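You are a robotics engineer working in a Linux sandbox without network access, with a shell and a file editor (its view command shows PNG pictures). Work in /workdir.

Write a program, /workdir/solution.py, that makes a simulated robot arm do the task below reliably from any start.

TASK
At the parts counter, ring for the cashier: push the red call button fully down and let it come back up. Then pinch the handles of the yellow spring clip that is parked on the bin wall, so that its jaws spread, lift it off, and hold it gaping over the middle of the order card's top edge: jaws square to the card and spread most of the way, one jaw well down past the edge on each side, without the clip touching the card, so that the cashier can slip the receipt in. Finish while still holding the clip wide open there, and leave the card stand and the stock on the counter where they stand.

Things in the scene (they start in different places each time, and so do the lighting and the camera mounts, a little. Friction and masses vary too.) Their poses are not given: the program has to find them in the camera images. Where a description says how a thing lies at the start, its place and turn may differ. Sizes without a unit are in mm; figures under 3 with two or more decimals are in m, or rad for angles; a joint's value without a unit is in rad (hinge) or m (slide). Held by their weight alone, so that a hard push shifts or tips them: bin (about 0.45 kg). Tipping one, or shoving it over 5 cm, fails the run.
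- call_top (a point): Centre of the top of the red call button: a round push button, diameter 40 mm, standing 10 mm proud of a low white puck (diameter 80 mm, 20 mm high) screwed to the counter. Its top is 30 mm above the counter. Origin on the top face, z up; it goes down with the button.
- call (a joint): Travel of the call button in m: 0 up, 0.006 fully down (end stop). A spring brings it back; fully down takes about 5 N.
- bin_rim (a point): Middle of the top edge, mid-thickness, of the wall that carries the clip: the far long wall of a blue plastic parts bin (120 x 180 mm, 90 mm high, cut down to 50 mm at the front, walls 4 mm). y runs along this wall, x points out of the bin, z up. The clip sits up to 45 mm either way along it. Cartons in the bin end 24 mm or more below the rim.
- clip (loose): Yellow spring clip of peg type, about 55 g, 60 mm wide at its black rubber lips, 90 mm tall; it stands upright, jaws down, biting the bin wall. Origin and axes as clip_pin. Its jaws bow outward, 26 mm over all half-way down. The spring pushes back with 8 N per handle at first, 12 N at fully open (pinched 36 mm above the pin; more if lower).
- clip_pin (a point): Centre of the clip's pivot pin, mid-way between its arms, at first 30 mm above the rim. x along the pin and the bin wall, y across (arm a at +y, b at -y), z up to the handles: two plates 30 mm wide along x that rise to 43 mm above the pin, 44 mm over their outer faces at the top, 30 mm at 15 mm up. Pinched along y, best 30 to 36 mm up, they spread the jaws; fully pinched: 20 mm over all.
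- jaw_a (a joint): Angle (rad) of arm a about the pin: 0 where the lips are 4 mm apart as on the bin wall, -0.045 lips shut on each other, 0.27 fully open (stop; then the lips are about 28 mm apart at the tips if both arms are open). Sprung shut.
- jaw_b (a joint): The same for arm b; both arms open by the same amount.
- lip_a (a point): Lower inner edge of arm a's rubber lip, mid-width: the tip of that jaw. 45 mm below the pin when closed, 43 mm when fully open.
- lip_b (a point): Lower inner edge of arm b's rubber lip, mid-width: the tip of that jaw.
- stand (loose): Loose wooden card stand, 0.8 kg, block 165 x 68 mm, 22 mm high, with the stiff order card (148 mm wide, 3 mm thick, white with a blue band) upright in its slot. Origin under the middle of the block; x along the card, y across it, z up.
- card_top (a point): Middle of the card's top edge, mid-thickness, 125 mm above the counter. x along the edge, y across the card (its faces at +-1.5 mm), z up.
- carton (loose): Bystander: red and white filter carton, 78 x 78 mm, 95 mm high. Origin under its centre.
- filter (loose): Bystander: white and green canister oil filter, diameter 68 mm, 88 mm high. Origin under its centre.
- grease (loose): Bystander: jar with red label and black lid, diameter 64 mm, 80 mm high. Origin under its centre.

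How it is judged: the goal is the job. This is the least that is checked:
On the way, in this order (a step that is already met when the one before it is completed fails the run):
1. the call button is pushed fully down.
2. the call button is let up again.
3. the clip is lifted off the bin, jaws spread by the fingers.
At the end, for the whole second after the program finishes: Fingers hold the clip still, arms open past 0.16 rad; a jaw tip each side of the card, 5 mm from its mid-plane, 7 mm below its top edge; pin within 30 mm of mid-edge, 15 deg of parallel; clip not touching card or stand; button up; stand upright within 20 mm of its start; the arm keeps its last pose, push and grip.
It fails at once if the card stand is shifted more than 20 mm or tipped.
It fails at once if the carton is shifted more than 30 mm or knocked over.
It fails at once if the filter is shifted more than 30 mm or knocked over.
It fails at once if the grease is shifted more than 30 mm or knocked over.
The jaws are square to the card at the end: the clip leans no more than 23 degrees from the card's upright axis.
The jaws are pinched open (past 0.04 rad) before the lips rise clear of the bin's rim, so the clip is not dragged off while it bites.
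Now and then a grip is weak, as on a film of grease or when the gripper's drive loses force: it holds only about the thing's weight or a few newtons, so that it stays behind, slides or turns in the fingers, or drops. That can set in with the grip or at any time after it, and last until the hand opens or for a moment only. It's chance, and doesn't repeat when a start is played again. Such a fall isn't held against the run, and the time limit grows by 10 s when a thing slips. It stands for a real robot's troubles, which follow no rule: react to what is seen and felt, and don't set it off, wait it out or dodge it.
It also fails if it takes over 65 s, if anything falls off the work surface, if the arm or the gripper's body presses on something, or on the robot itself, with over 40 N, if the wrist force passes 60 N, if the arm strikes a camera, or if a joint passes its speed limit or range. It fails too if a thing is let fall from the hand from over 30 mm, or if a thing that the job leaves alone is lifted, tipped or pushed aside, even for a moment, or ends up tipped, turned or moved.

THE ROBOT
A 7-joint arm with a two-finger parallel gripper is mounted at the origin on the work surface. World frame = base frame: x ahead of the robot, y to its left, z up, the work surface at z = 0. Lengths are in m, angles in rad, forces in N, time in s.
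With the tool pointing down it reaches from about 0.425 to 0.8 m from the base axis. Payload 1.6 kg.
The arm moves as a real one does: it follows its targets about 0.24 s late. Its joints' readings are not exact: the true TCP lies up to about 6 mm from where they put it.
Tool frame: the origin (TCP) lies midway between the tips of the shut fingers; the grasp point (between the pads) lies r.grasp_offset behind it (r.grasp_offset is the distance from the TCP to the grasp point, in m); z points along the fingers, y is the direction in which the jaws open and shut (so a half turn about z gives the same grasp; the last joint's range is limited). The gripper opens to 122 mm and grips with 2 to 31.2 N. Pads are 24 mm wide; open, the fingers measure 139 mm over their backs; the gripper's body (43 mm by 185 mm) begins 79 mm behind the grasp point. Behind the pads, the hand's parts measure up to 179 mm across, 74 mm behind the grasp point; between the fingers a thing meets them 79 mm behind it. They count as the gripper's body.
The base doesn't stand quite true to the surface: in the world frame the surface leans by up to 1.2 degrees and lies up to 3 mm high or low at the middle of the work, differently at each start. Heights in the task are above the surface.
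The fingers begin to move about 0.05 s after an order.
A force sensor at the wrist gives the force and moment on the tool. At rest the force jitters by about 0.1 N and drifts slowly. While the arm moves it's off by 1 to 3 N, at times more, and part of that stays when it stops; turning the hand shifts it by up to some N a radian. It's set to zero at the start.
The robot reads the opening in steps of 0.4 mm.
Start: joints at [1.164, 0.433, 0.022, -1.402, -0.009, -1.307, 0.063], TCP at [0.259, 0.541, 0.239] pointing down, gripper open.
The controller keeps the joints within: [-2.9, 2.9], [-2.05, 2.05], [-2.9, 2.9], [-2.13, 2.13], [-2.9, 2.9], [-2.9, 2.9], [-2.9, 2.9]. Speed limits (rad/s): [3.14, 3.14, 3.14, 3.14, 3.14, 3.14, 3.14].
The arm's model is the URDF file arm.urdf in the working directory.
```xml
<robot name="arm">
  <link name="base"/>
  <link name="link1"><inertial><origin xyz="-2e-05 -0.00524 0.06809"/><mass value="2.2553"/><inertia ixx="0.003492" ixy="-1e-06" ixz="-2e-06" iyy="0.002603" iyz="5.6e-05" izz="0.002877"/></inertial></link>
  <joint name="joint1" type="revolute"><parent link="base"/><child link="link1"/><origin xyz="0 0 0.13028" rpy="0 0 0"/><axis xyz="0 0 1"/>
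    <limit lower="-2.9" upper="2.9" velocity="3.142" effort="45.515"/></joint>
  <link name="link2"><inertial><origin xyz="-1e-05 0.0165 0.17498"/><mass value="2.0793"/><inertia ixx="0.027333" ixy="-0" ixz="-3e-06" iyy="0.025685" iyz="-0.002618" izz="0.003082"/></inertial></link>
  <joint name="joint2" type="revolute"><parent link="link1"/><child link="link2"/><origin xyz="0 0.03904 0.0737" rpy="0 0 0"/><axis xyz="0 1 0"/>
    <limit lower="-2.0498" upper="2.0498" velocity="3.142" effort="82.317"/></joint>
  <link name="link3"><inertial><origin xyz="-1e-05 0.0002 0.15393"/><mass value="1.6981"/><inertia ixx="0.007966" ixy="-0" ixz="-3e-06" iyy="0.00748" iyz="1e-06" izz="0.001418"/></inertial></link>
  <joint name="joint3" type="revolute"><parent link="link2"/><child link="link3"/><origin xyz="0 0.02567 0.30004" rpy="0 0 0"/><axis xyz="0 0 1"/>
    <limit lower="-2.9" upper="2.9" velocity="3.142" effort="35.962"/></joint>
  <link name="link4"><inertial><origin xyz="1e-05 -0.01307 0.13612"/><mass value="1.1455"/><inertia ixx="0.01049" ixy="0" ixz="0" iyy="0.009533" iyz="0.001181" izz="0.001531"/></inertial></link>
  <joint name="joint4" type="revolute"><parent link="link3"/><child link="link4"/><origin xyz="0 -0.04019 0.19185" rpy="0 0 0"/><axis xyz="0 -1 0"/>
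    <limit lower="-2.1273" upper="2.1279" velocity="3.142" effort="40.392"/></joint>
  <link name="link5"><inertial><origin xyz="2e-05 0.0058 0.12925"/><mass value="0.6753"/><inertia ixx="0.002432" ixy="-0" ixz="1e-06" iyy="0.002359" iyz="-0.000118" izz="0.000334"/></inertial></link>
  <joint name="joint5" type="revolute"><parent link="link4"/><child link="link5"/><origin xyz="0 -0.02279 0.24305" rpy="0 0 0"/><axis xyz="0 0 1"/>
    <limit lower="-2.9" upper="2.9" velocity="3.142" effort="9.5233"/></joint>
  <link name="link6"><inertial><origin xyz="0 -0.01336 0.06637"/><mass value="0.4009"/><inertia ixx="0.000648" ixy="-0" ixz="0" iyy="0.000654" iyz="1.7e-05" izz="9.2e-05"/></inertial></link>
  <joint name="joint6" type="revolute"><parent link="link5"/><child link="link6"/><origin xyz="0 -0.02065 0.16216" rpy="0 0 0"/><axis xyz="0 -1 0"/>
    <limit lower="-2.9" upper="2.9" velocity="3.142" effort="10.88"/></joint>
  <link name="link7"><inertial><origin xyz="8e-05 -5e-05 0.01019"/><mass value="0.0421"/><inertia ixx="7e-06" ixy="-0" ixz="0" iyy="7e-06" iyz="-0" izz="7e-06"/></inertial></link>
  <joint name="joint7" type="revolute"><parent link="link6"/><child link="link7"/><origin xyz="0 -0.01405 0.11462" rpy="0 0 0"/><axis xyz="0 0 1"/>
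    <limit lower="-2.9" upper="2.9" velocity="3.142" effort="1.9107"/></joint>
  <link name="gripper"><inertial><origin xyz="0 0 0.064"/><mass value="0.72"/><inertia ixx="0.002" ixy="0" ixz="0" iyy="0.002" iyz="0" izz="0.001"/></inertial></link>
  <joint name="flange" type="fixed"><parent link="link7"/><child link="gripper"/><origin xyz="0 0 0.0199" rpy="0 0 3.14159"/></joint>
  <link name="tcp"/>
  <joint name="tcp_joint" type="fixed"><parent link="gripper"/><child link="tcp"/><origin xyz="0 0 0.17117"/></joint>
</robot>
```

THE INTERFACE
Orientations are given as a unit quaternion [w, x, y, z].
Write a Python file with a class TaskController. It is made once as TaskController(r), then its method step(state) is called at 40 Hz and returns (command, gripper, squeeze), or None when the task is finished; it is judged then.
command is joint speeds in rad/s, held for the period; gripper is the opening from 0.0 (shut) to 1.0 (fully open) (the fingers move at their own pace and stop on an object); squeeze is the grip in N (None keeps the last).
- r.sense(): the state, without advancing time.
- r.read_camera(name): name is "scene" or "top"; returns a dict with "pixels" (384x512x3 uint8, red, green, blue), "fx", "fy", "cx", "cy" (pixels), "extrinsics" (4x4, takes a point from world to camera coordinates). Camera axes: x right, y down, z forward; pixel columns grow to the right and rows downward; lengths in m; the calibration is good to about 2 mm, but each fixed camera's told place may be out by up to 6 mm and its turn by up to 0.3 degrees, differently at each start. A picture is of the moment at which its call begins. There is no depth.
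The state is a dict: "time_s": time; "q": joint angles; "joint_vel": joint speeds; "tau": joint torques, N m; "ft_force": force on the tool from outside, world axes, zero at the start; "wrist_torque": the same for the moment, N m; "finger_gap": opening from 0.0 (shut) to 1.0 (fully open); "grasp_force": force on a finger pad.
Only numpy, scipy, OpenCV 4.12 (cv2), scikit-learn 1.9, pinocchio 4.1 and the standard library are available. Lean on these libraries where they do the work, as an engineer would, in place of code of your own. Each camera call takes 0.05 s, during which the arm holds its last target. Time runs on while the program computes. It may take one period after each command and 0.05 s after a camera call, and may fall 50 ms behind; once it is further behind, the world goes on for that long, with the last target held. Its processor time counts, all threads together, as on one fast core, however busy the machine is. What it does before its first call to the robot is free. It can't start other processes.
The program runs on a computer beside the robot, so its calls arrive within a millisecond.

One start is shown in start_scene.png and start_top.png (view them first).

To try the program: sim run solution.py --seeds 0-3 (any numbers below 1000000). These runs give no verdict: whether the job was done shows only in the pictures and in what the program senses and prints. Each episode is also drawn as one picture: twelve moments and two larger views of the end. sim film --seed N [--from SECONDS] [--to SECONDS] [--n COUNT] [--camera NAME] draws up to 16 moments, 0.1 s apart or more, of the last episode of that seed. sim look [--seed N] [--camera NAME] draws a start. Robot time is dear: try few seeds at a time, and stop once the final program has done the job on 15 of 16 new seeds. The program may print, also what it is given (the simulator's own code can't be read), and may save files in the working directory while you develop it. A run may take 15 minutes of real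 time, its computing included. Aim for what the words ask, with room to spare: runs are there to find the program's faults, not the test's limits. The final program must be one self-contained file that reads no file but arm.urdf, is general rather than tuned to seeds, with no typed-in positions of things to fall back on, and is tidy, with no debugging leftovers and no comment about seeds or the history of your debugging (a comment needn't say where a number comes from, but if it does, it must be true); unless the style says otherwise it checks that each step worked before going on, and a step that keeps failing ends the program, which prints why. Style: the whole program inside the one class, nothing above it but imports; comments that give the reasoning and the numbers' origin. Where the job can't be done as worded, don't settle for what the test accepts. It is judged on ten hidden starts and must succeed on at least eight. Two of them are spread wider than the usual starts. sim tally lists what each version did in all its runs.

View /workdir/start_scene.png

View /workdir/start_top.png

```bash
cd /workdir; ls -la; sim --help; sim run --help; sim look --help; sim film --help; nproc
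```

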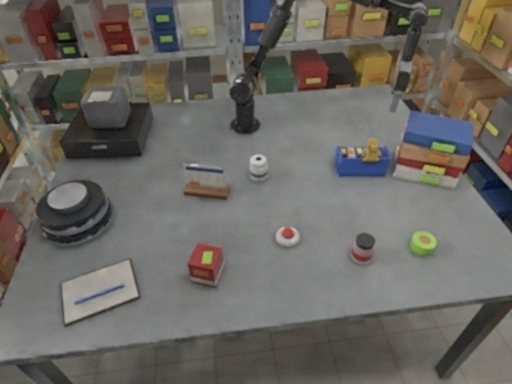

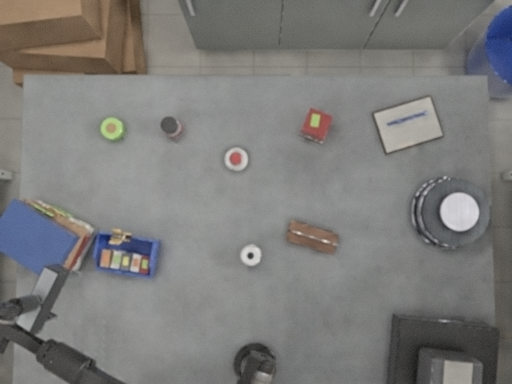

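```text
total 516
drwxr-xr-x  3 agent agent   4096 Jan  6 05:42 .
drwxr-xr-x 23 root  root    4096 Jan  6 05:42 ..
-rw-r--r--  1 agent agent   3451 Jan  1  1970 arm.urdf
drwxr-xr-x  2 agent agent   4096 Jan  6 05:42 pics
-rw-r--r--  1 agent agent 260267 Jan  1  1970 start_scene.png
-rw-r--r--  1 agent agent 247314 Jan  1  1970 start_top.png
usage: sim [-h] {run,look,film,tally} ...

positional arguments:
  {run,look,film,tally}

options:
  -h, --help            show this help message and exit
usage: sim run [-h] [--seeds SEEDS] [--film] program

positional arguments:
  program

options:
  -h, --help     show this help message and exit
  --seeds SEEDS
  --film
usage: sim look [-h] [--seed SEED] [--camera CAMERA]

options:
  -h, --help       show this help message and exit
  --seed SEED
  --camera CAMERA
usage: sim film [-h] [--seed SEED] [--from START] [--to STOP] [--n N]
                [--camera CAMERA]

options:
  -h, --help       show this help message and exit
  --seed SEED
  --from START
  --to STOP
  --n N
  --camera CAMERA
4
```

```bash
cd /workdir; sim look --seed 1; sim look --seed 2 --camera top; sim look --seed 2 --camera foo; sim tally; ls -la pics; python -c "import matplotlib; print(matplotlib.__version__)"; python -c "import mujoco"; python -V; pip list 2>/dev/null
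```

```text
picture: /workdir/pics/look_1.png
picture: /workdir/pics/look_2.png
no runs yet
total 512
drwxr-xr-x 2 agent agent   4096 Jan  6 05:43 .
drwxr-xr-x 3 agent agent   4096 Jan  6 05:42 ..
-rw-r--r-- 1 agent agent 265161 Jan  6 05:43 look_1.png
-rw-r--r-- 1 agent agent 249844 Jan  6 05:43 look_2.png
Python 3.13.15
refused: cameras: scene, top
Traceback (most recent call last):
  File "<string>", line 1, in <module>
    import matplotlib; print(matplotlib.__version__)
    ^^^^^^^^^^^^^^^^^
ModuleNotFoundError: No module named 'matplotlib'
```

```bash
cd /workdir; mkdir -p dev data; cat > dev/cap.py <<'E'
import numpy as np, pickle, time, os
class TaskController:
    def __init__(s, r):
        s.r=r
        print([a for a in dir(r) if not a.startswith('_')], r.grasp_offset)
        print(r.sense())
        d={n:[r.read_camera(n) for i in range(6)] for n in ('scene','top')}
        k=len(os.listdir('/workdir/data'))
        pickle.dump(d,open('/workdir/data/cap_%d.pkl'%time.time_ns(),'wb'))
        for n in d: print({k:v for k,v in d[n][0].items() if k!='pixels'})
    def step(s,st): return None
E
sim run dev/cap.py --seeds 0; ls data pics; python -c "import mujoco; print(mujoco.__version__)"
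```

View /workdir/pics/look_1.png

View /workdir/pics/look_2.png

```text
seed 0: ran (1.9 s)
  peaks (forces smoothed over 0.04 s; joint_speed as a share of its limit): {'wrist_N': 0.08, 'joint_speed': 0.0}
  printed:
    ['IKError', 'grasp_offset', 'read_camera', 'sense'] 0.0115
    {'time_s': 0.0, 'q': array([ 1.16845755,  0.43321301,  0.02581813, -1.40939838, -0.00602821,
           -1.30355979,  0.06420896]), 'joint_vel': array([ 0.00021307, -0.00352072, -0.00027191, -0.00124099,  0.00257862,
            0.0050904 ,  0.00856178]), 'tau': array([-2.86758436e-01, -2.62803193e+01, -1.09445379e+00,  7.77091851e+00,
           -3.94448889e-01, -2.56720024e-02,  3.99297482e-02]), 'ft_force': array([0., 0., 0.]), 'wrist_torque': array([-0.00207157, -0.00133997, -0.00311597]), 'grasp_force': 0.0, 'finger_gap': 1.0}
    {'fx': 371.6623365778606, 'fy': 371.6623365778606, 'cx': 251.96221715997567, 'cy': 189.02857383200978, 'extrinsics': array([[ 0.10299558,  0.99454344,  0.01659099, -0.03150358],
           [ 0.70493545, -0.06121565, -0.70662483, -0.32275415],
           [-0.70175346,  0.08447481, -0.70739387,  1.72103147],
           [ 0.        ,  0.        ,  0.        ,  1.        ]])}
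    {'fx': 491.45933569867594, 'fy': 491.45933569867594, 'cx': 264.15365388282214, 'cy': 191.1114203179804, 'extrinsics': array([[-0.00735435, -0.99992297, -0.00999816, -0.03792161],
           [-0.99668657,  0.00813976, -0.08092977,  0.57230781],
           [ 0.08100492,  0.00936984, -0.99666966,  1.60818647],
           [ 0.        ,  0.        ,  0.        ,  1.        ]])}
1 run
data:
cap_1799214197383198194.pkl

pics:
look_1.png
look_2.png
3.10.0
```

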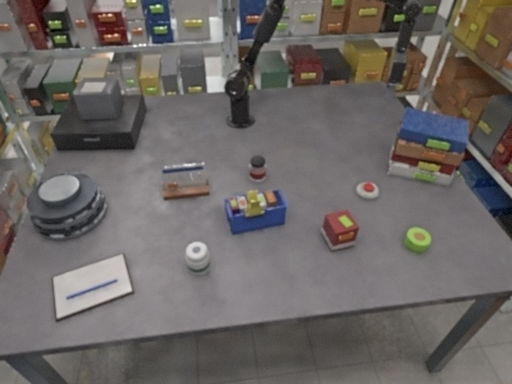

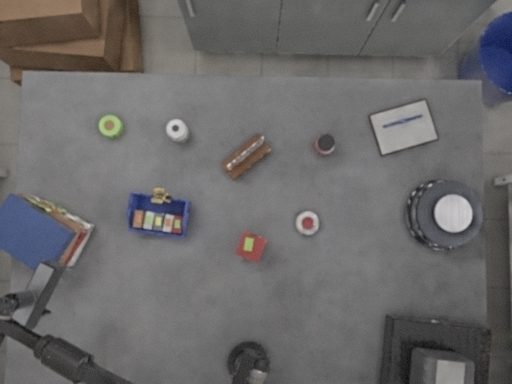

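```bash
cd /workdir; cat > dev/cap.py <<'E'
import numpy as np, pickle, time, os
class TaskController:
    def __init__(s, r):
        d={n:[r.read_camera(n) for i in range(4)] for n in ('scene','top')}
        d['q']=r.sense()['q']
        f='/workdir/data/cap_%d.pkl'%time.time_ns()
        pickle.dump(d,open(f,'wb')); print(f)
    def step(s,st): return None
E
mv data/cap_*.pkl data/s0.pkl
sim run dev/cap.py --seeds 1-11 | tee /tmp/o; python - <<'E'
import re,os
t=open('/tmp/o').read()
for s,f in zip(re.findall(r'seed (\d+):',t),re.findall(r'/workdir/data/cap_\d+.pkl',t)): os.rename(f,f'/workdir/data/s{s}.pkl')
E
ls data pics
```

```text
seed 1: ran (1.7 s)
  peaks (forces smoothed over 0.04 s; joint_speed as a share of its limit): {'wrist_N': 0.47, 'joint_speed': 0.01}
  printed:
    /workdir/data/cap_1799214211928550818.pkl
seed 2: ran (1.7 s)
  peaks (forces smoothed over 0.04 s; joint_speed as a share of its limit): {'wrist_N': 0.04, 'joint_speed': 0.0}
  printed:
    /workdir/data/cap_1799214212054017228.pkl
seed 3: ran (1.7 s)
  peaks (forces smoothed over 0.04 s; joint_speed as a share of its limit): {'wrist_N': 2.57, 'joint_speed': 0.02}
  printed:
    /workdir/data/cap_1799214212879947978.pkl
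seed 4: ran (1.7 s)
  peaks (forces smoothed over 0.04 s; joint_speed as a share of its limit): {'wrist_N': 0.25, 'joint_speed': 0.01}
  printed:
    /workdir/data/cap_1799214212843745842.pkl
seed 5: ran (1.7 s)
  peaks (forces smoothed over 0.04 s; joint_speed as a share of its limit): {'wrist_N': 1.14, 'joint_speed': 0.01}
  printed:
    /workdir/data/cap_1799214215927589958.pkl
seed 6: ran (1.7 s)
  peaks (forces smoothed over 0.04 s; joint_speed as a share of its limit): {'wrist_N': 0.37, 'joint_speed': 0.01}
  printed:
    /workdir/data/cap_1799214216130678823.pkl
seed 7: ran (1.7 s)
  peaks (forces smoothed over 0.04 s; joint_speed as a share of its limit): {'wrist_N': 0.07, 'joint_speed': 0.0}
  printed:
    /workdir/data/cap_1799214217174556360.pkl
seed 8: ran (1.7 s)
  peaks (forces smoothed over 0.04 s; joint_speed as a share of its limit): {'wrist_N': 0.17, 'joint_speed': 0.0}
  printed:
    /workdir/data/cap_1799214216958853156.pkl
seed 9: ran (1.7 s)
  peaks (forces smoothed over 0.04 s; joint_speed as a share of its limit): {'wrist_N': 1.09, 'joint_speed': 0.01}
  printed:
    /workdir/data/cap_1799214219419566676.pkl
seed 10: ran (1.7 s)
  peaks (forces smoothed over 0.04 s; joint_speed as a share of its limit): {'wrist_N': 0.48, 'joint_speed': 0.01}
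  printed:
    /workdir/data/cap_1799214219752982934.pkl
seed 11: ran (1.7 s)
  peaks (forces smoothed over 0.04 s; joint_speed as a share of its limit): {'wrist_N': 0.2, 'joint_speed': 0.0}
  printed:
    /workdir/data/cap_1799214220265316331.pkl
11 run
data:
s0.pkl
s1.pkl
s10.pkl
s11.pkl
s2.pkl
s3.pkl
s4.pkl
s5.pkl
s6.pkl
s7.pkl
s8.pkl
s9.pkl

pics:
look_1.png
look_2.png
```

```bash
cd /workdir; cat > dev/ut.py <<'E'
import numpy as np, pickle, cv2
def load(s):
    d=pickle.load(open(f'/workdir/data/s{s}.pkl','rb'))
    out={}
    for n in ('scene','top'):
        c=dict(d[n][0]); c['img']=np.mean([x['pixels'] for x in d[n]],0).astype(np.float32); out[n]=c
    return out,d
def save(f,im): cv2.imwrite('/workdir/pics/'+f,np.clip(im,0,255).astype(np.uint8)[...,::-1])
def grid(ims,n):
    while len(ims)%n: ims=ims+[np.zeros_like(ims[0])]
    return np.vstack([np.hstack(ims[i:i+n]) for i in range(0,len(ims),n)])
def proj(c,P):
    P=np.asarray(P,float);E=c['extrinsics'];p=P@E[:3,:3].T+E[:3,3]
    return np.stack([c['fx']*p[...,0]/p[...,2]+c['cx'],c['fy']*p[...,1]/p[...,2]+c['cy']],-1)
def crop(im,uv,h,z,interp=cv2.INTER_CUBIC):
    u,v=int(round(uv[0])),int(round(uv[1]))
    p=cv2.copyMakeBorder(im,h,h,h,h,cv2.BORDER_CONSTANT)
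    return cv2.resize(p[v:v+2*h,u:u+2*h],None,fx=z,fy=z,interpolation=interp)
E
cd dev; python - <<'E'
from ut import *
D=[load(s) for s in range(12)]
for n in ('top','scene'): save(f'all_{n}.png',grid([d[0][n]['img'] for d in D],3))
for c,d in D:
    print([np.round(-c[n]['extrinsics'][:3,:3].T@c[n]['extrinsics'][:3,3],3) for n in c],[(round(c[n]['fx']),round(c[n]['cx']),round(c[n]['cy'])) for n in c], np.std(d['top'][0]['pixels'].astype(float)-d['top'][1]['pixels']), [d['top'][i]['pixels'].mean().round(1) for i in range(4)])
E
```

View /workdir/pics/all_top.png

View /workdir/pics/all_scene.png

```text
[array([ 1.439, -0.134,  0.99 ]), array([ 0.44 , -0.058,  1.649])] [(372, 252, 189), (491, 264, 191)] 2.772628519204796 [np.float64(123.0), np.float64(123.0), np.float64(123.0), np.float64(123.0)]
[array([ 1.457, -0.143,  0.935]), array([ 0.449, -0.027,  1.669])] [(372, 252, 189), (491, 264, 191)] 2.630047052238469 [np.float64(125.3), np.float64(125.3), np.float64(125.3), np.float64(125.3)]
[array([ 1.454, -0.13 ,  0.976]), array([ 0.427, -0.035,  1.672])] [(372, 252, 189), (491, 264, 191)] 2.9663910605152757 [np.float64(106.6), np.float64(106.6), np.float64(106.6), np.float64(106.6)]
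[array([ 1.437, -0.138,  0.99 ]), array([ 0.413, -0.038,  1.669])] [(372, 252, 189), (491, 264, 191)] 2.789895888548499 [np.float64(120.8), np.float64(120.8), np.float64(120.8), np.float64(120.8)]
[array([ 1.466, -0.104,  0.968]), array([ 0.443, -0.036,  1.675])] [(372, 252, 189), (491, 264, 191)] 2.7415896573628746 [np.float64(118.6), np.float64(118.6), np.float64(118.6), np.float64(118.6)]
[array([ 1.445, -0.152,  0.971]), array([ 0.432, -0.045,  1.658])] [(372, 252, 189), (491, 264, 191)] 3.187646485191911 [np.float64(105.6), np.float64(105.6), np.float64(105.6), np.float64(105.6)]
[array([ 1.454, -0.132,  0.971]), array([ 0.483, -0.049,  1.664])] [(372, 252, 189), (491, 264, 191)] 3.2165067303501482 [np.float64(103.2), np.float64(103.2), np.float64(103.2), np.float64(103.2)]
[array([ 1.423, -0.155,  0.957]), array([ 0.403, -0.065,  1.651])] [(372, 252, 189), (491, 264, 191)] 2.836647000953709 [np.float64(119.4), np.float64(119.4), np.float64(119.5), np.float64(119.5)]
[array([ 1.478, -0.122,  0.943]), array([ 0.465, -0.017,  1.664])] [(372, 252, 189), (491, 264, 191)] 3.2061979278761816 [np.float64(103.5), np.float64(103.5), np.float64(103.5), np.float64(103.5)]
[array([ 1.459, -0.109,  0.949]), array([ 0.455, -0.017,  1.673])] [(372, 252, 189), (491, 264, 191)] 2.8653135902921902 [np.float64(117.2), np.float64(117.2), np.float64(117.2), np.float64(117.2)]
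[array([ 1.454, -0.125,  0.961]), array([ 0.481, -0.051,  1.68 ])] [(372, 252, 189), (491, 264, 191)] 3.1018452510997365 [np.float64(104.6), np.float64(104.6), np.float64(104.6), np.float64(104.6)]
[array([ 1.425, -0.1  ,  0.978]), array([ 0.416, -0.026,  1.674])] [(372, 252, 189), (491, 264, 191)] 2.702382136384793 [np.float64(122.8), np.float64(122.8), np.float64(122.8), np.float64(122.8)]
```

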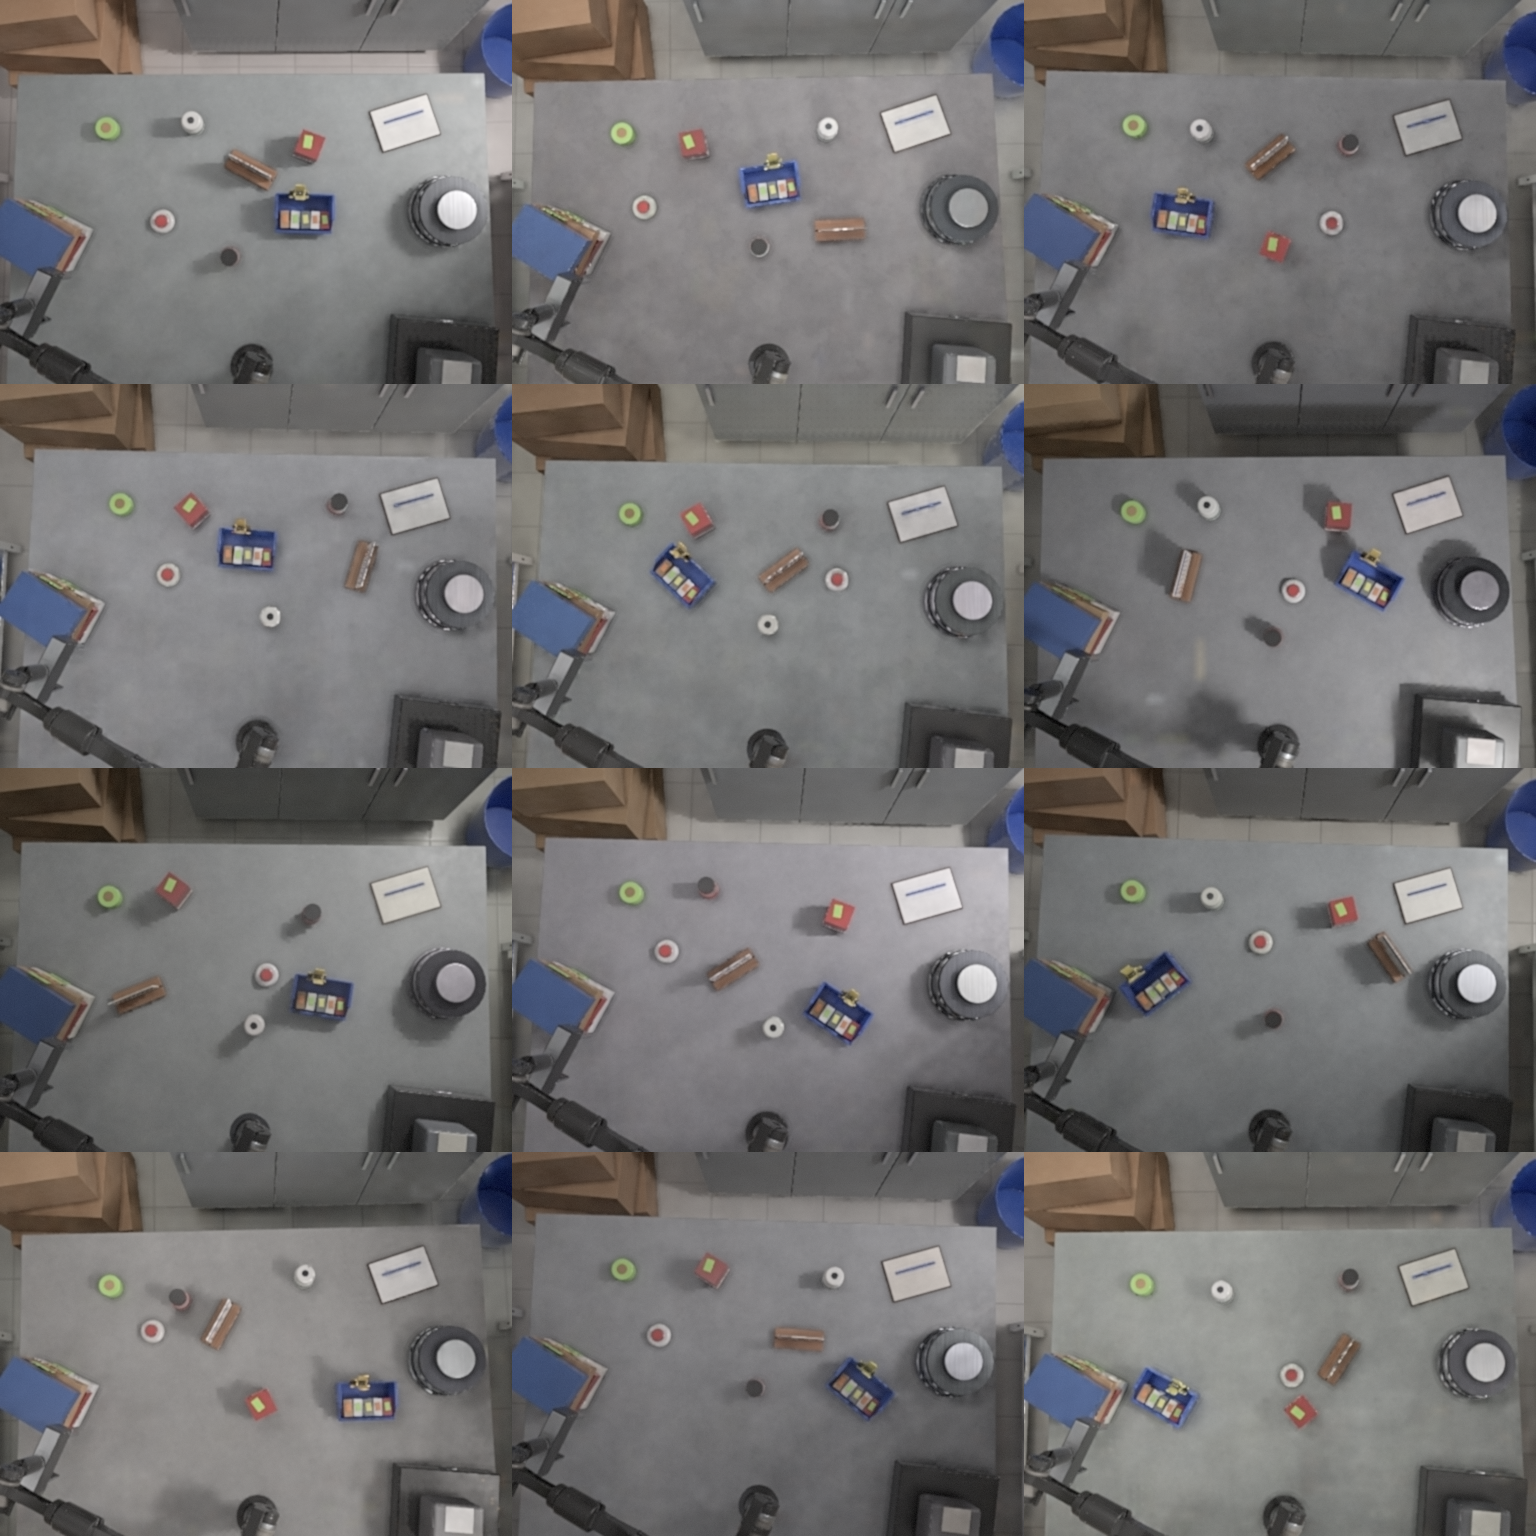

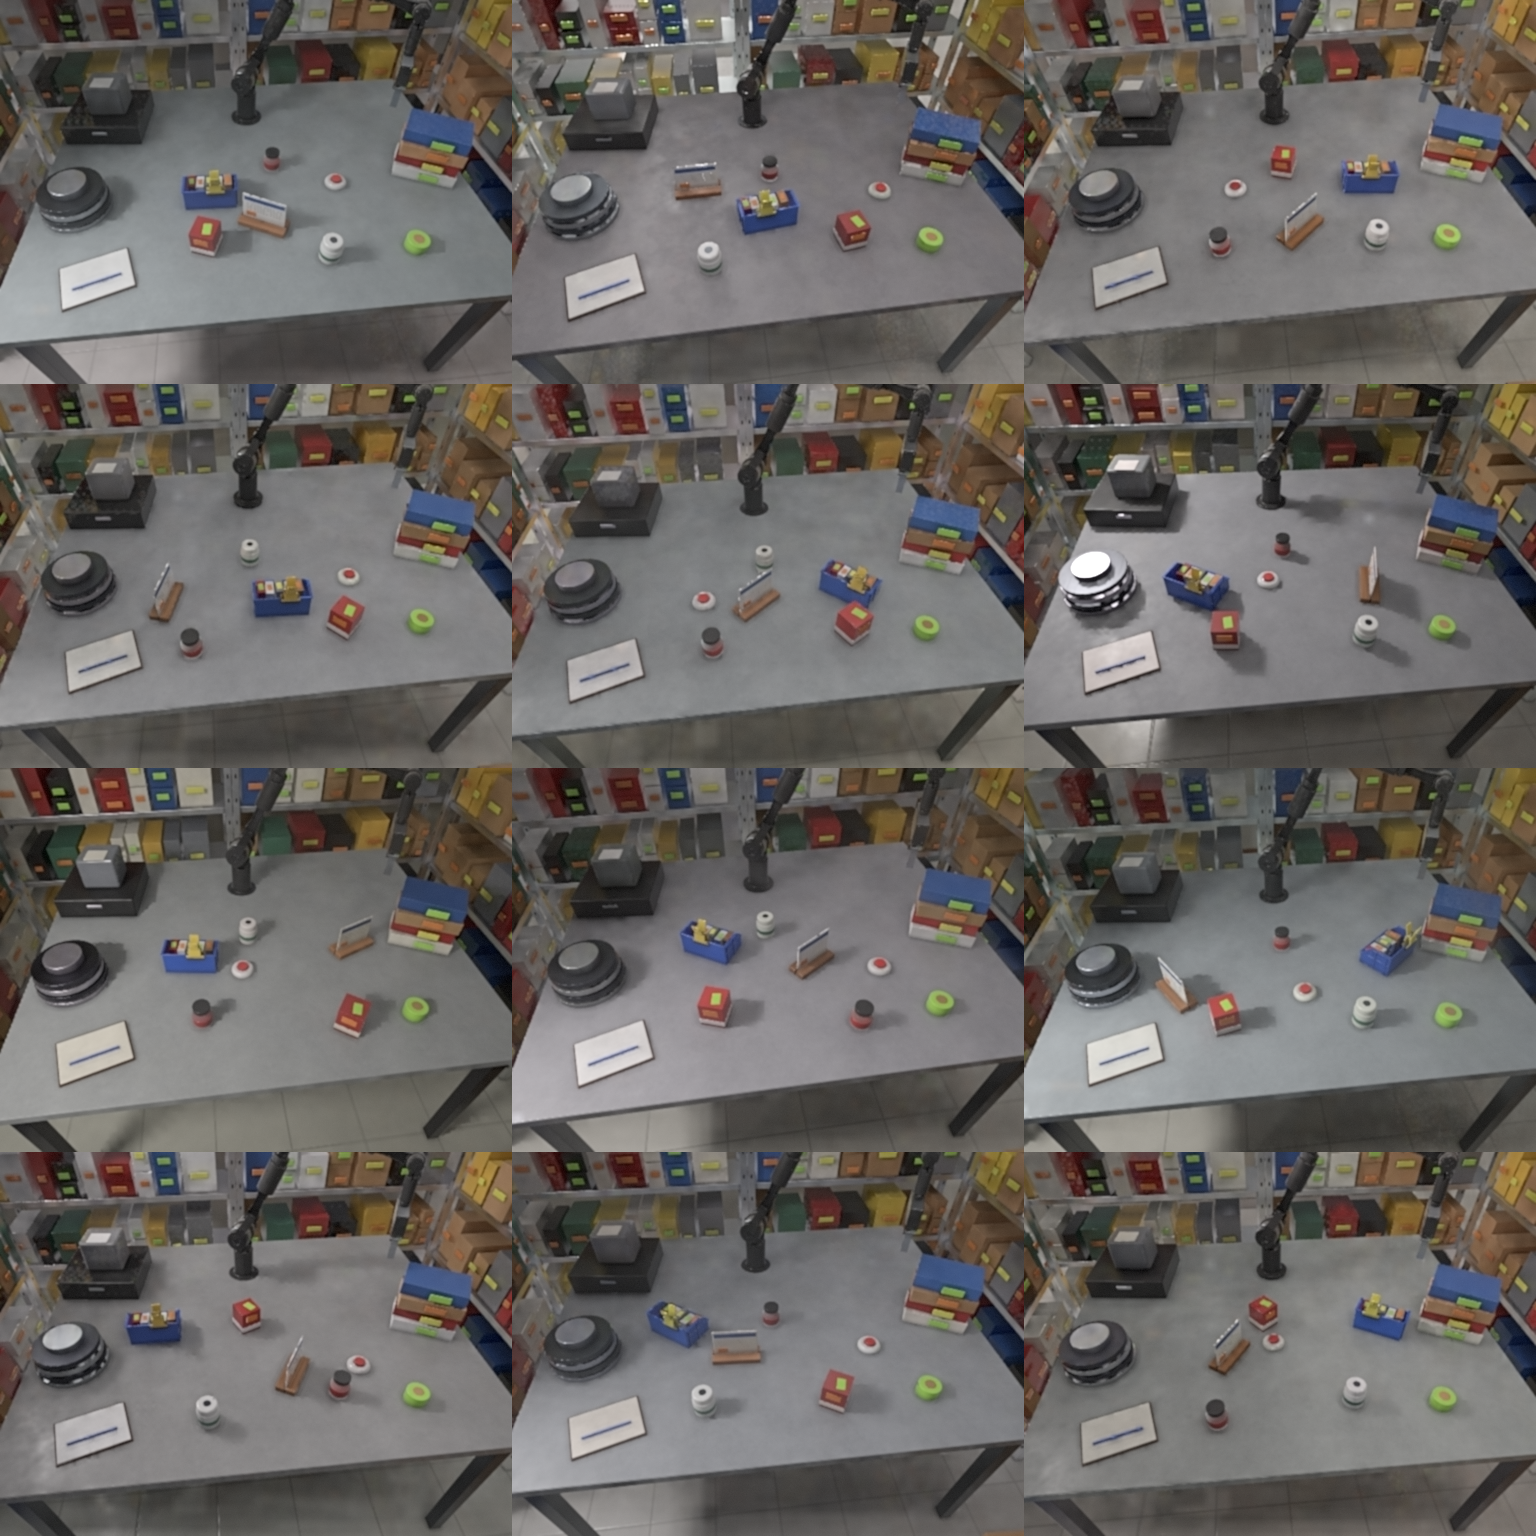

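```bash
cd /workdir/dev; cat >> ut.py <<'E'
def back(c,uv,z):
    E=c['extrinsics'];R=E[:3,:3];o=-R.T@E[:3,3]
    d=R.T@np.array([(uv[0]-c['cx'])/c['fx'],(uv[1]-c['cy'])/c['fy'],1]);return o+d*(z-o[2])/d[2]
E
python - <<'E'
from ut import *
B=[(304,213),(770,183),(1183,214),(248,548),(683,575),(1370,580),(323,997),(838,1013),(1155,983),(366,1400),(861,1388),(1166,1398)]
S=[(250,169),(839,230),(1270,156),(362,566),(783,569),(1186,575),(137,996),(733,969),(1389,956),(222,1322),(799,1338),(1339,1358)]
for name,L,z in (('bin',B,.08),('stand',S,.04)):
  ims=[]
  for s in range(12):
    c,_=load(s);uv=np.array(L[s])%[512,384];P=back(c['top'],uv,z)
    ims+= [crop(c['top']['img'],uv,40,4),crop(c['scene']['img'],proj(c['scene'],P),40,4)]
  save(name+'.png',grid(ims,6))
E
```

View /workdir/pics/bin.png

View /workdir/pics/stand.png

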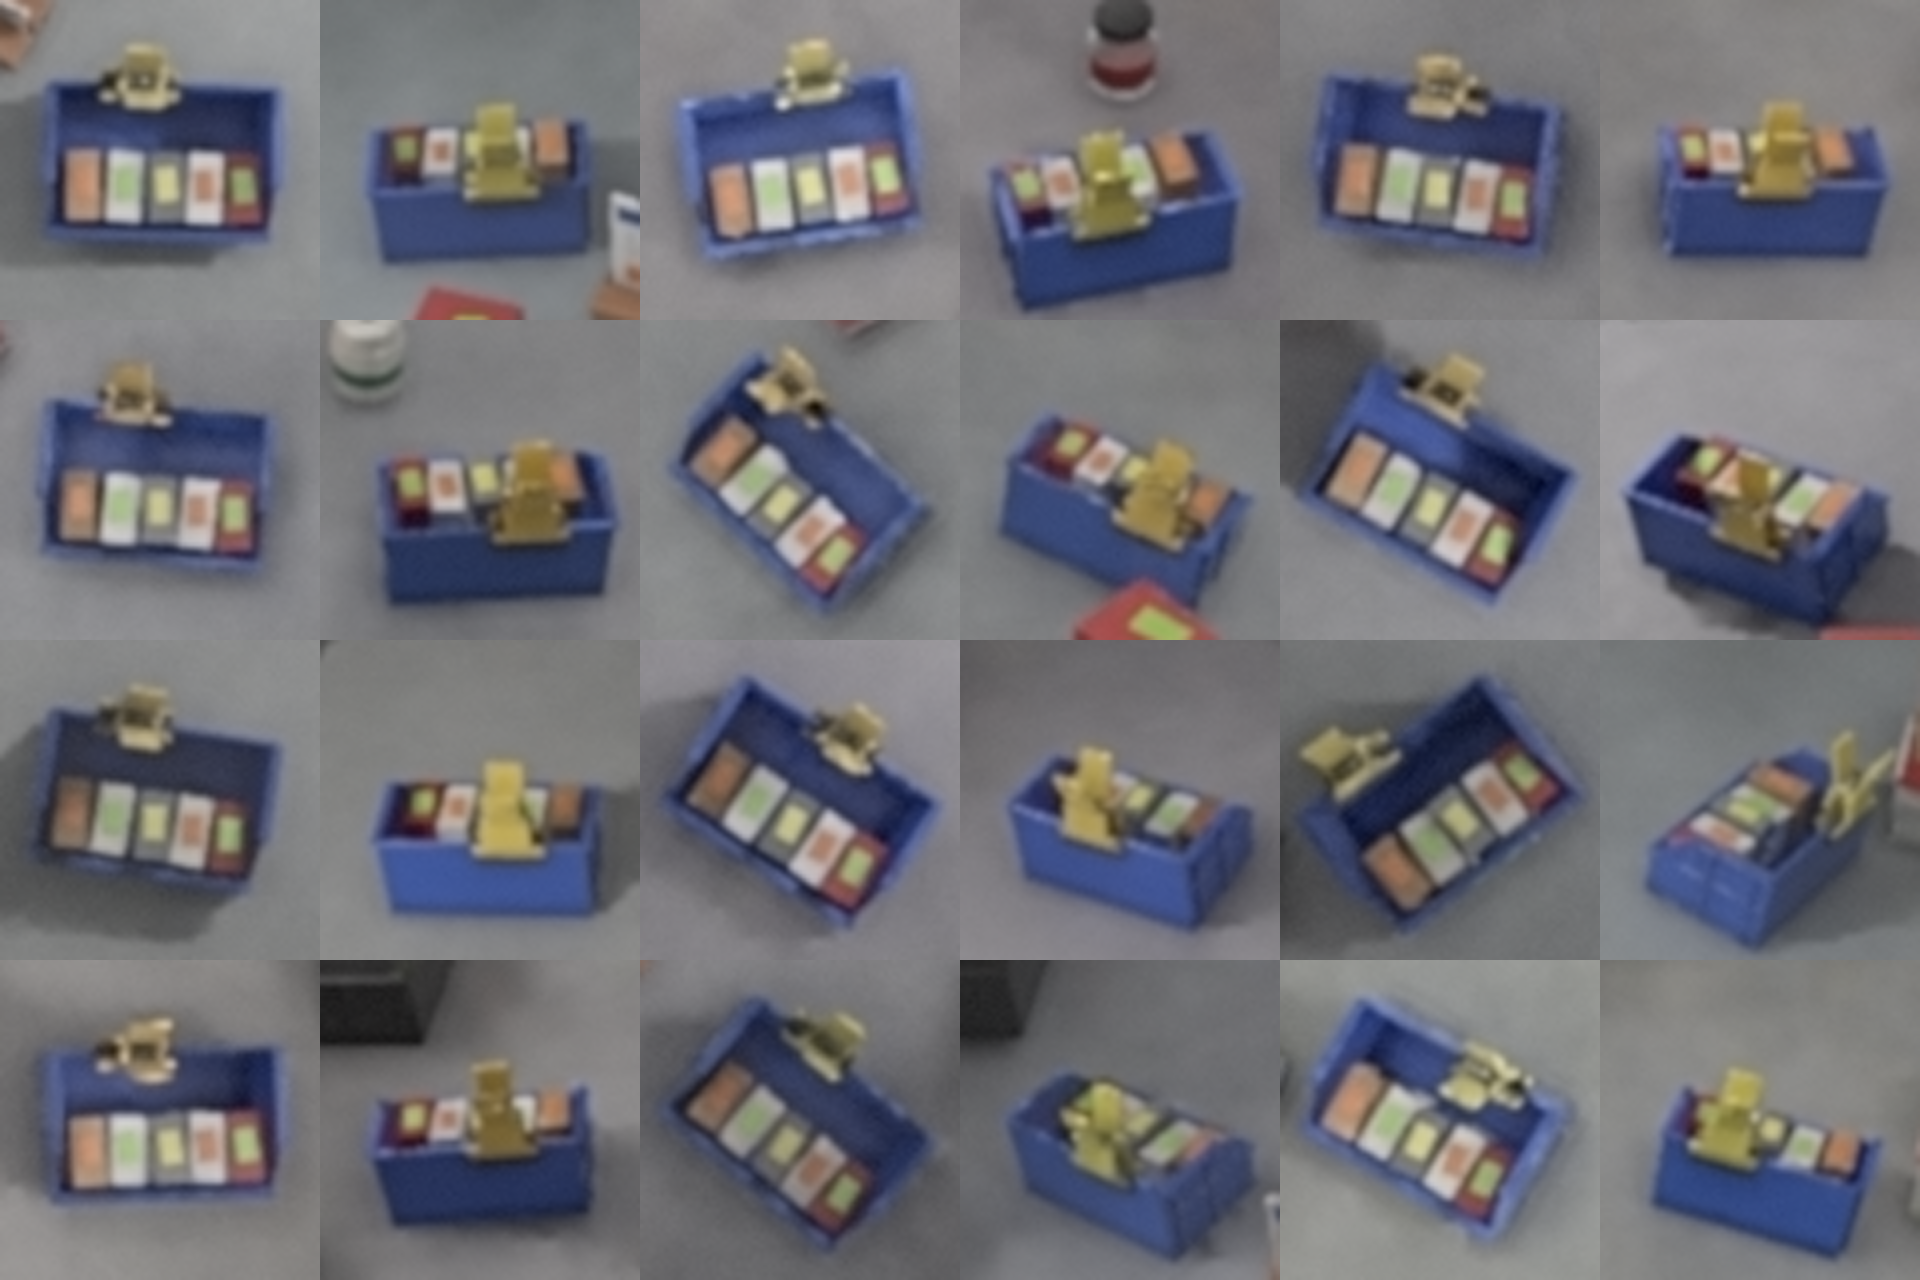

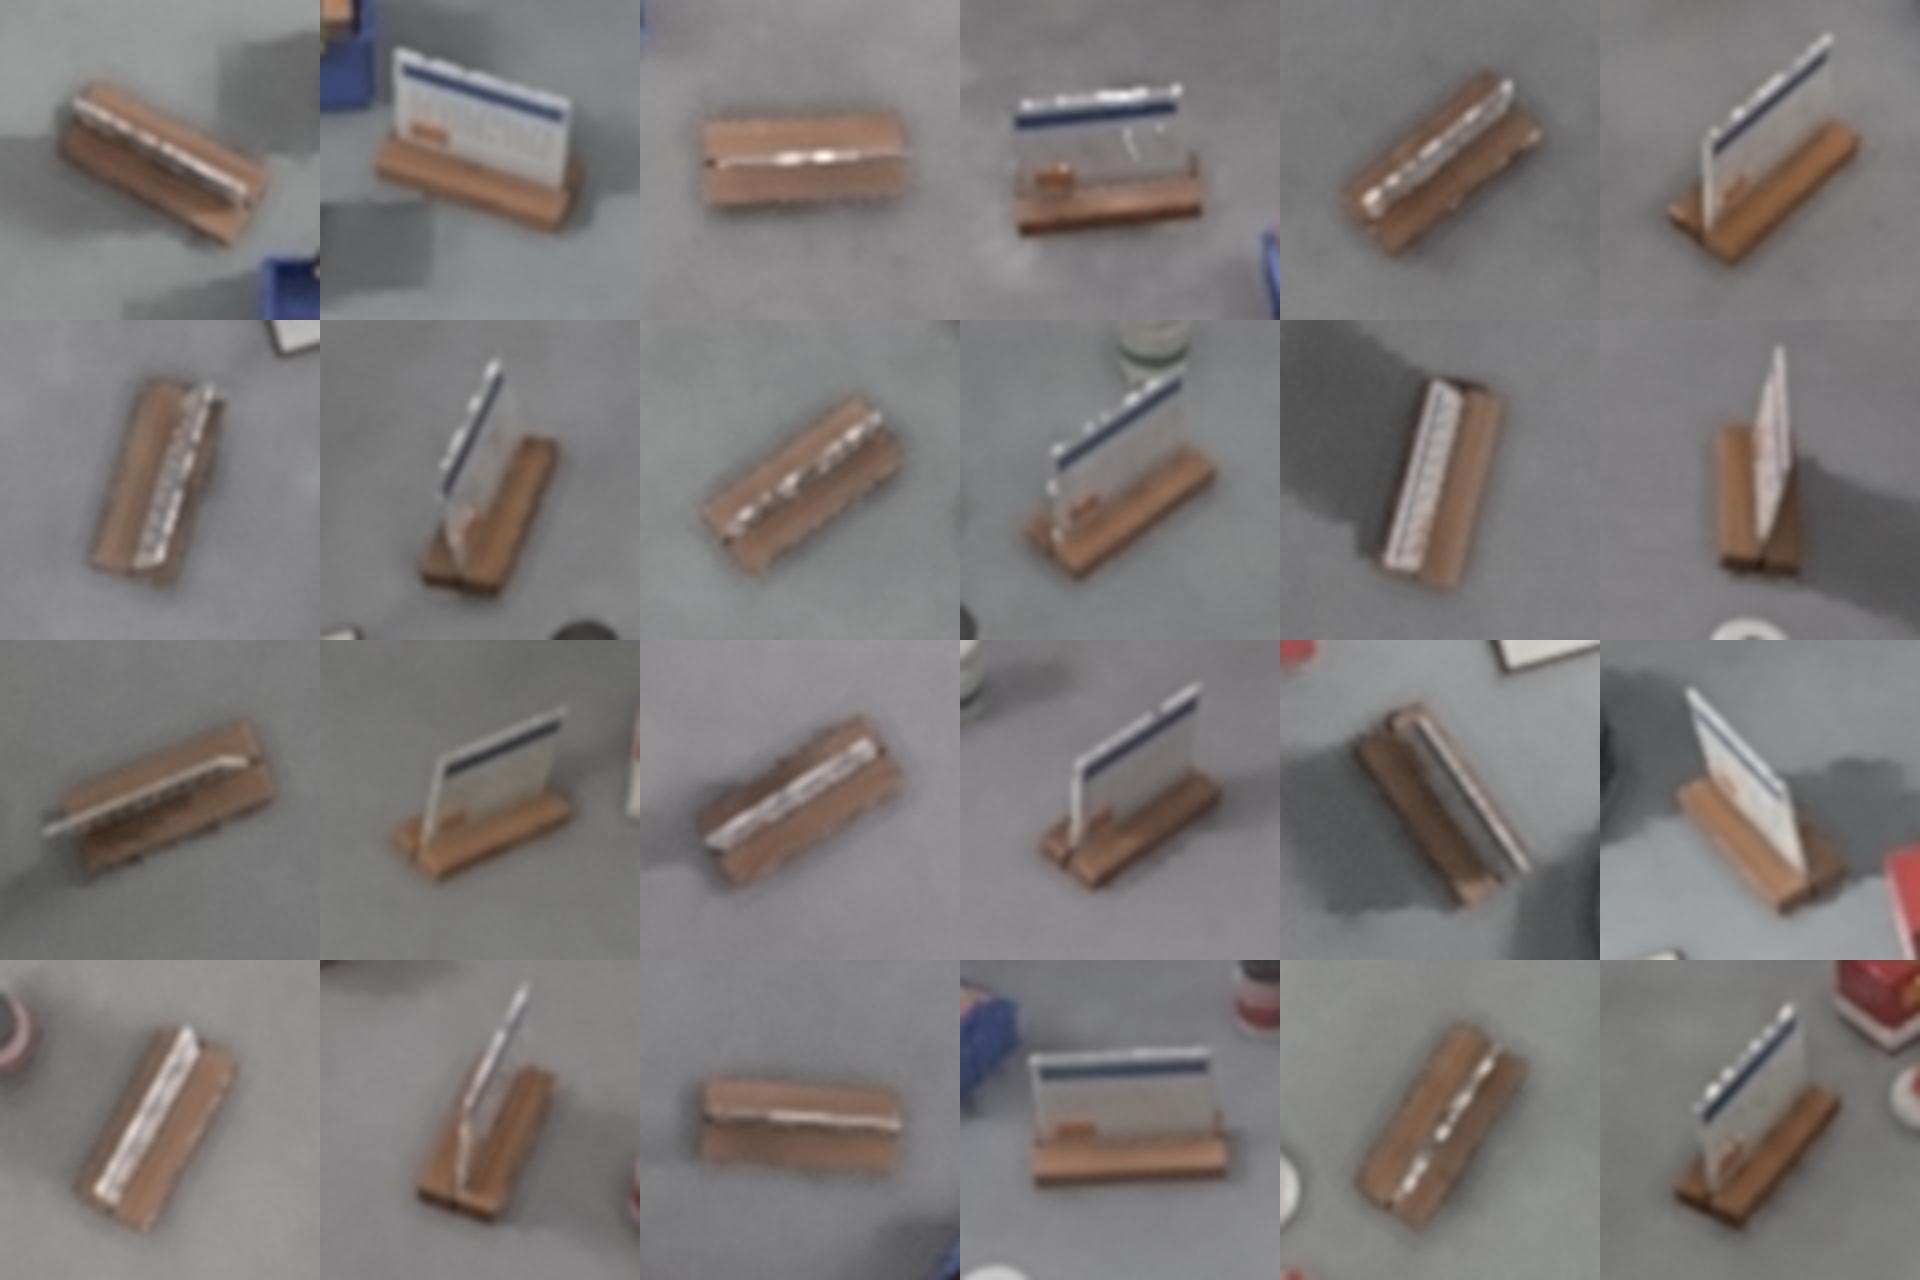

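```bash
cd /workdir; cat > dev/core.py <<'E'
import numpy as np, pickle, time, os, cv2, pinocchio as pin
class TaskController:
    def __init__(s, r):
        s.r=r; s.m=pin.buildModelFromUrdf('arm.urdf'); s.d=s.m.createData(); s.f=s.m.getFrameId('tcp')
        s.st=r.sense(); s.q=s.st['q'].copy(); s.g=1.0; s.log=[]; s.shots=[]; s.gen=s.run()
    def fk(s,q):
        pin.framesForwardKinematics(s.m,s.d,q); T=s.d.oMf[s.f]; return T.translation.copy(),T.rotation.copy()
    def ik(s,p,R,q):
        q=q.copy()
        for i in range(50):
            p0,R0=s.fk(q); e=np.r_[p-p0,pin.log3(R@R0.T)]
            if np.abs(e).max()<1e-5: break
            J=pin.computeFrameJacobian(s.m,s.d,q,s.f,pin.LOCAL_WORLD_ALIGNED); J[:,2]=0
            dq=J.T@np.linalg.solve(J@J.T+1e-4*np.eye(6),e); q+=dq*min(1,.3/np.abs(dq).max())
        return q
    def down(s,yaw,tilt=0): return pin.rpy.rpyToMatrix(0,0,yaw)@np.diag([1,-1,-1.])@pin.rpy.rpyToMatrix(0,tilt,0)
    def go(s,p,R,T):
        q1=s.ik(np.array(p),R,s.q); q0=s.q.copy(); n=int(T*40); print(q1.round(2))
        for i in range(1,n+1):
            u=i/n; yield q0+(q1-q0)*u**3*(10-15*u+6*u*u)
    def wait(s,T):
        for i in range(int(T*40)): yield s.q
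    def shot(s):
        s.shots.append(dict(st=s.r.sense(),**{n:s.r.read_camera(n) for n in ('scene','top')}))
    def run(s):
        p,R=s.fk(s.q); print(p,R); y0=np.arctan2(R[1,0],R[0,0])
        s.shot()
        for p,yaw,tilt in [((.5,.3,.25),0,0),((.5,.3,.25),1.57,0),((.6,0,.22),.7,0),((.6,0,.22),0,0),((.55,-.3,.22),-1.57,0),((.55,-.3,.22),0,0),((.7,-.1,.25),0,.8),((.7,-.1,.25),0,-.8)][:7]:
            R=s.down(y0-1.164+yaw)
            if tilt: R=pin.rpy.rpyToMatrix(0,-tilt,0)@R
            yield from s.go(p,R,1.8); yield from s.wait(.8); s.shot(); print(s.fk(s.st['q'])[0]-p, s.st['ft_force'])
            s.g=1-s.g; yield from s.wait(1.2); s.shot()
        pickle.dump((s.shots,s.log),open('data/explore.pkl','wb'))
    def step(s,st):
        s.st=st; s.log.append((st,s.q.copy(),s.g))
        q=next(s.gen,None)
        if q is None: return None
        v=(q-s.q)*40; s.q=q.copy(); return v,s.g,20
E
sim run dev/core.py --seeds 1; ls pics
```

```text
seed 1: ran (29.4 s)
  peaks (forces smoothed over 0.04 s; joint_speed as a share of its limit): {'wrist_N': 1.28, 'joint_speed': 0.51}
  printed:
    [0.25489166 0.54410967 0.23809182] [[ 0.42676881  0.9043536  -0.00359922]
     [ 0.90435836 -0.42675513  0.00400091]
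     [ 0.00208225 -0.00496245 -0.99998552]]
    [ 0.58  0.39  0.03 -1.43 -0.01 -1.32  0.64]
    [ 0.00094866 -0.00332156  0.00042146] [-0.94901624  0.05083991  0.06098352]
    [ 0.58  0.39  0.03 -1.43 -0.01 -1.32 -0.93]
    [ 0.00184668 -0.00525375  0.00022237] [-0.30182125  0.35590007  0.0089648 ]
    [ 0.04  0.44  0.03 -1.43 -0.01 -1.27 -0.6 ]
    [-0.00079695 -0.00494025  0.00046403] [-0.25775273  0.13587757  0.17596673]
    [ 0.04  0.44  0.03 -1.43 -0.01 -1.27  0.1 ]
    [-0.0007991  -0.00519415  0.0004662 ] [-0.70474195  0.36917635 -0.01672626]
    [-0.46  0.5   0.03 -1.35 -0.01 -1.3   1.17]
    [-0.00290912 -0.00354716  0.00038911] [-0.93202129  0.85108428  0.07885305]
    [-0.46  0.5   0.03 -1.35 -0.01 -1.3  -0.4 ]
    [-0.00344396 -0.00443507  0.00044519] [-0.84932962  0.12430782  0.05944516]
    [-0.16  0.29  0.03 -1.8   0.35 -0.27 -0.41]
    [-0.00132486 -0.00409575 -0.0002084 ] [-1.12596748  0.182893   -0.46087546]
seed 1 drawn, picture: /workdir/pics/film_13_1.png
1 run
all_scene.png
all_top.png
bin.png
film_13_1.png
look_1.png
look_2.png
stand.png
```

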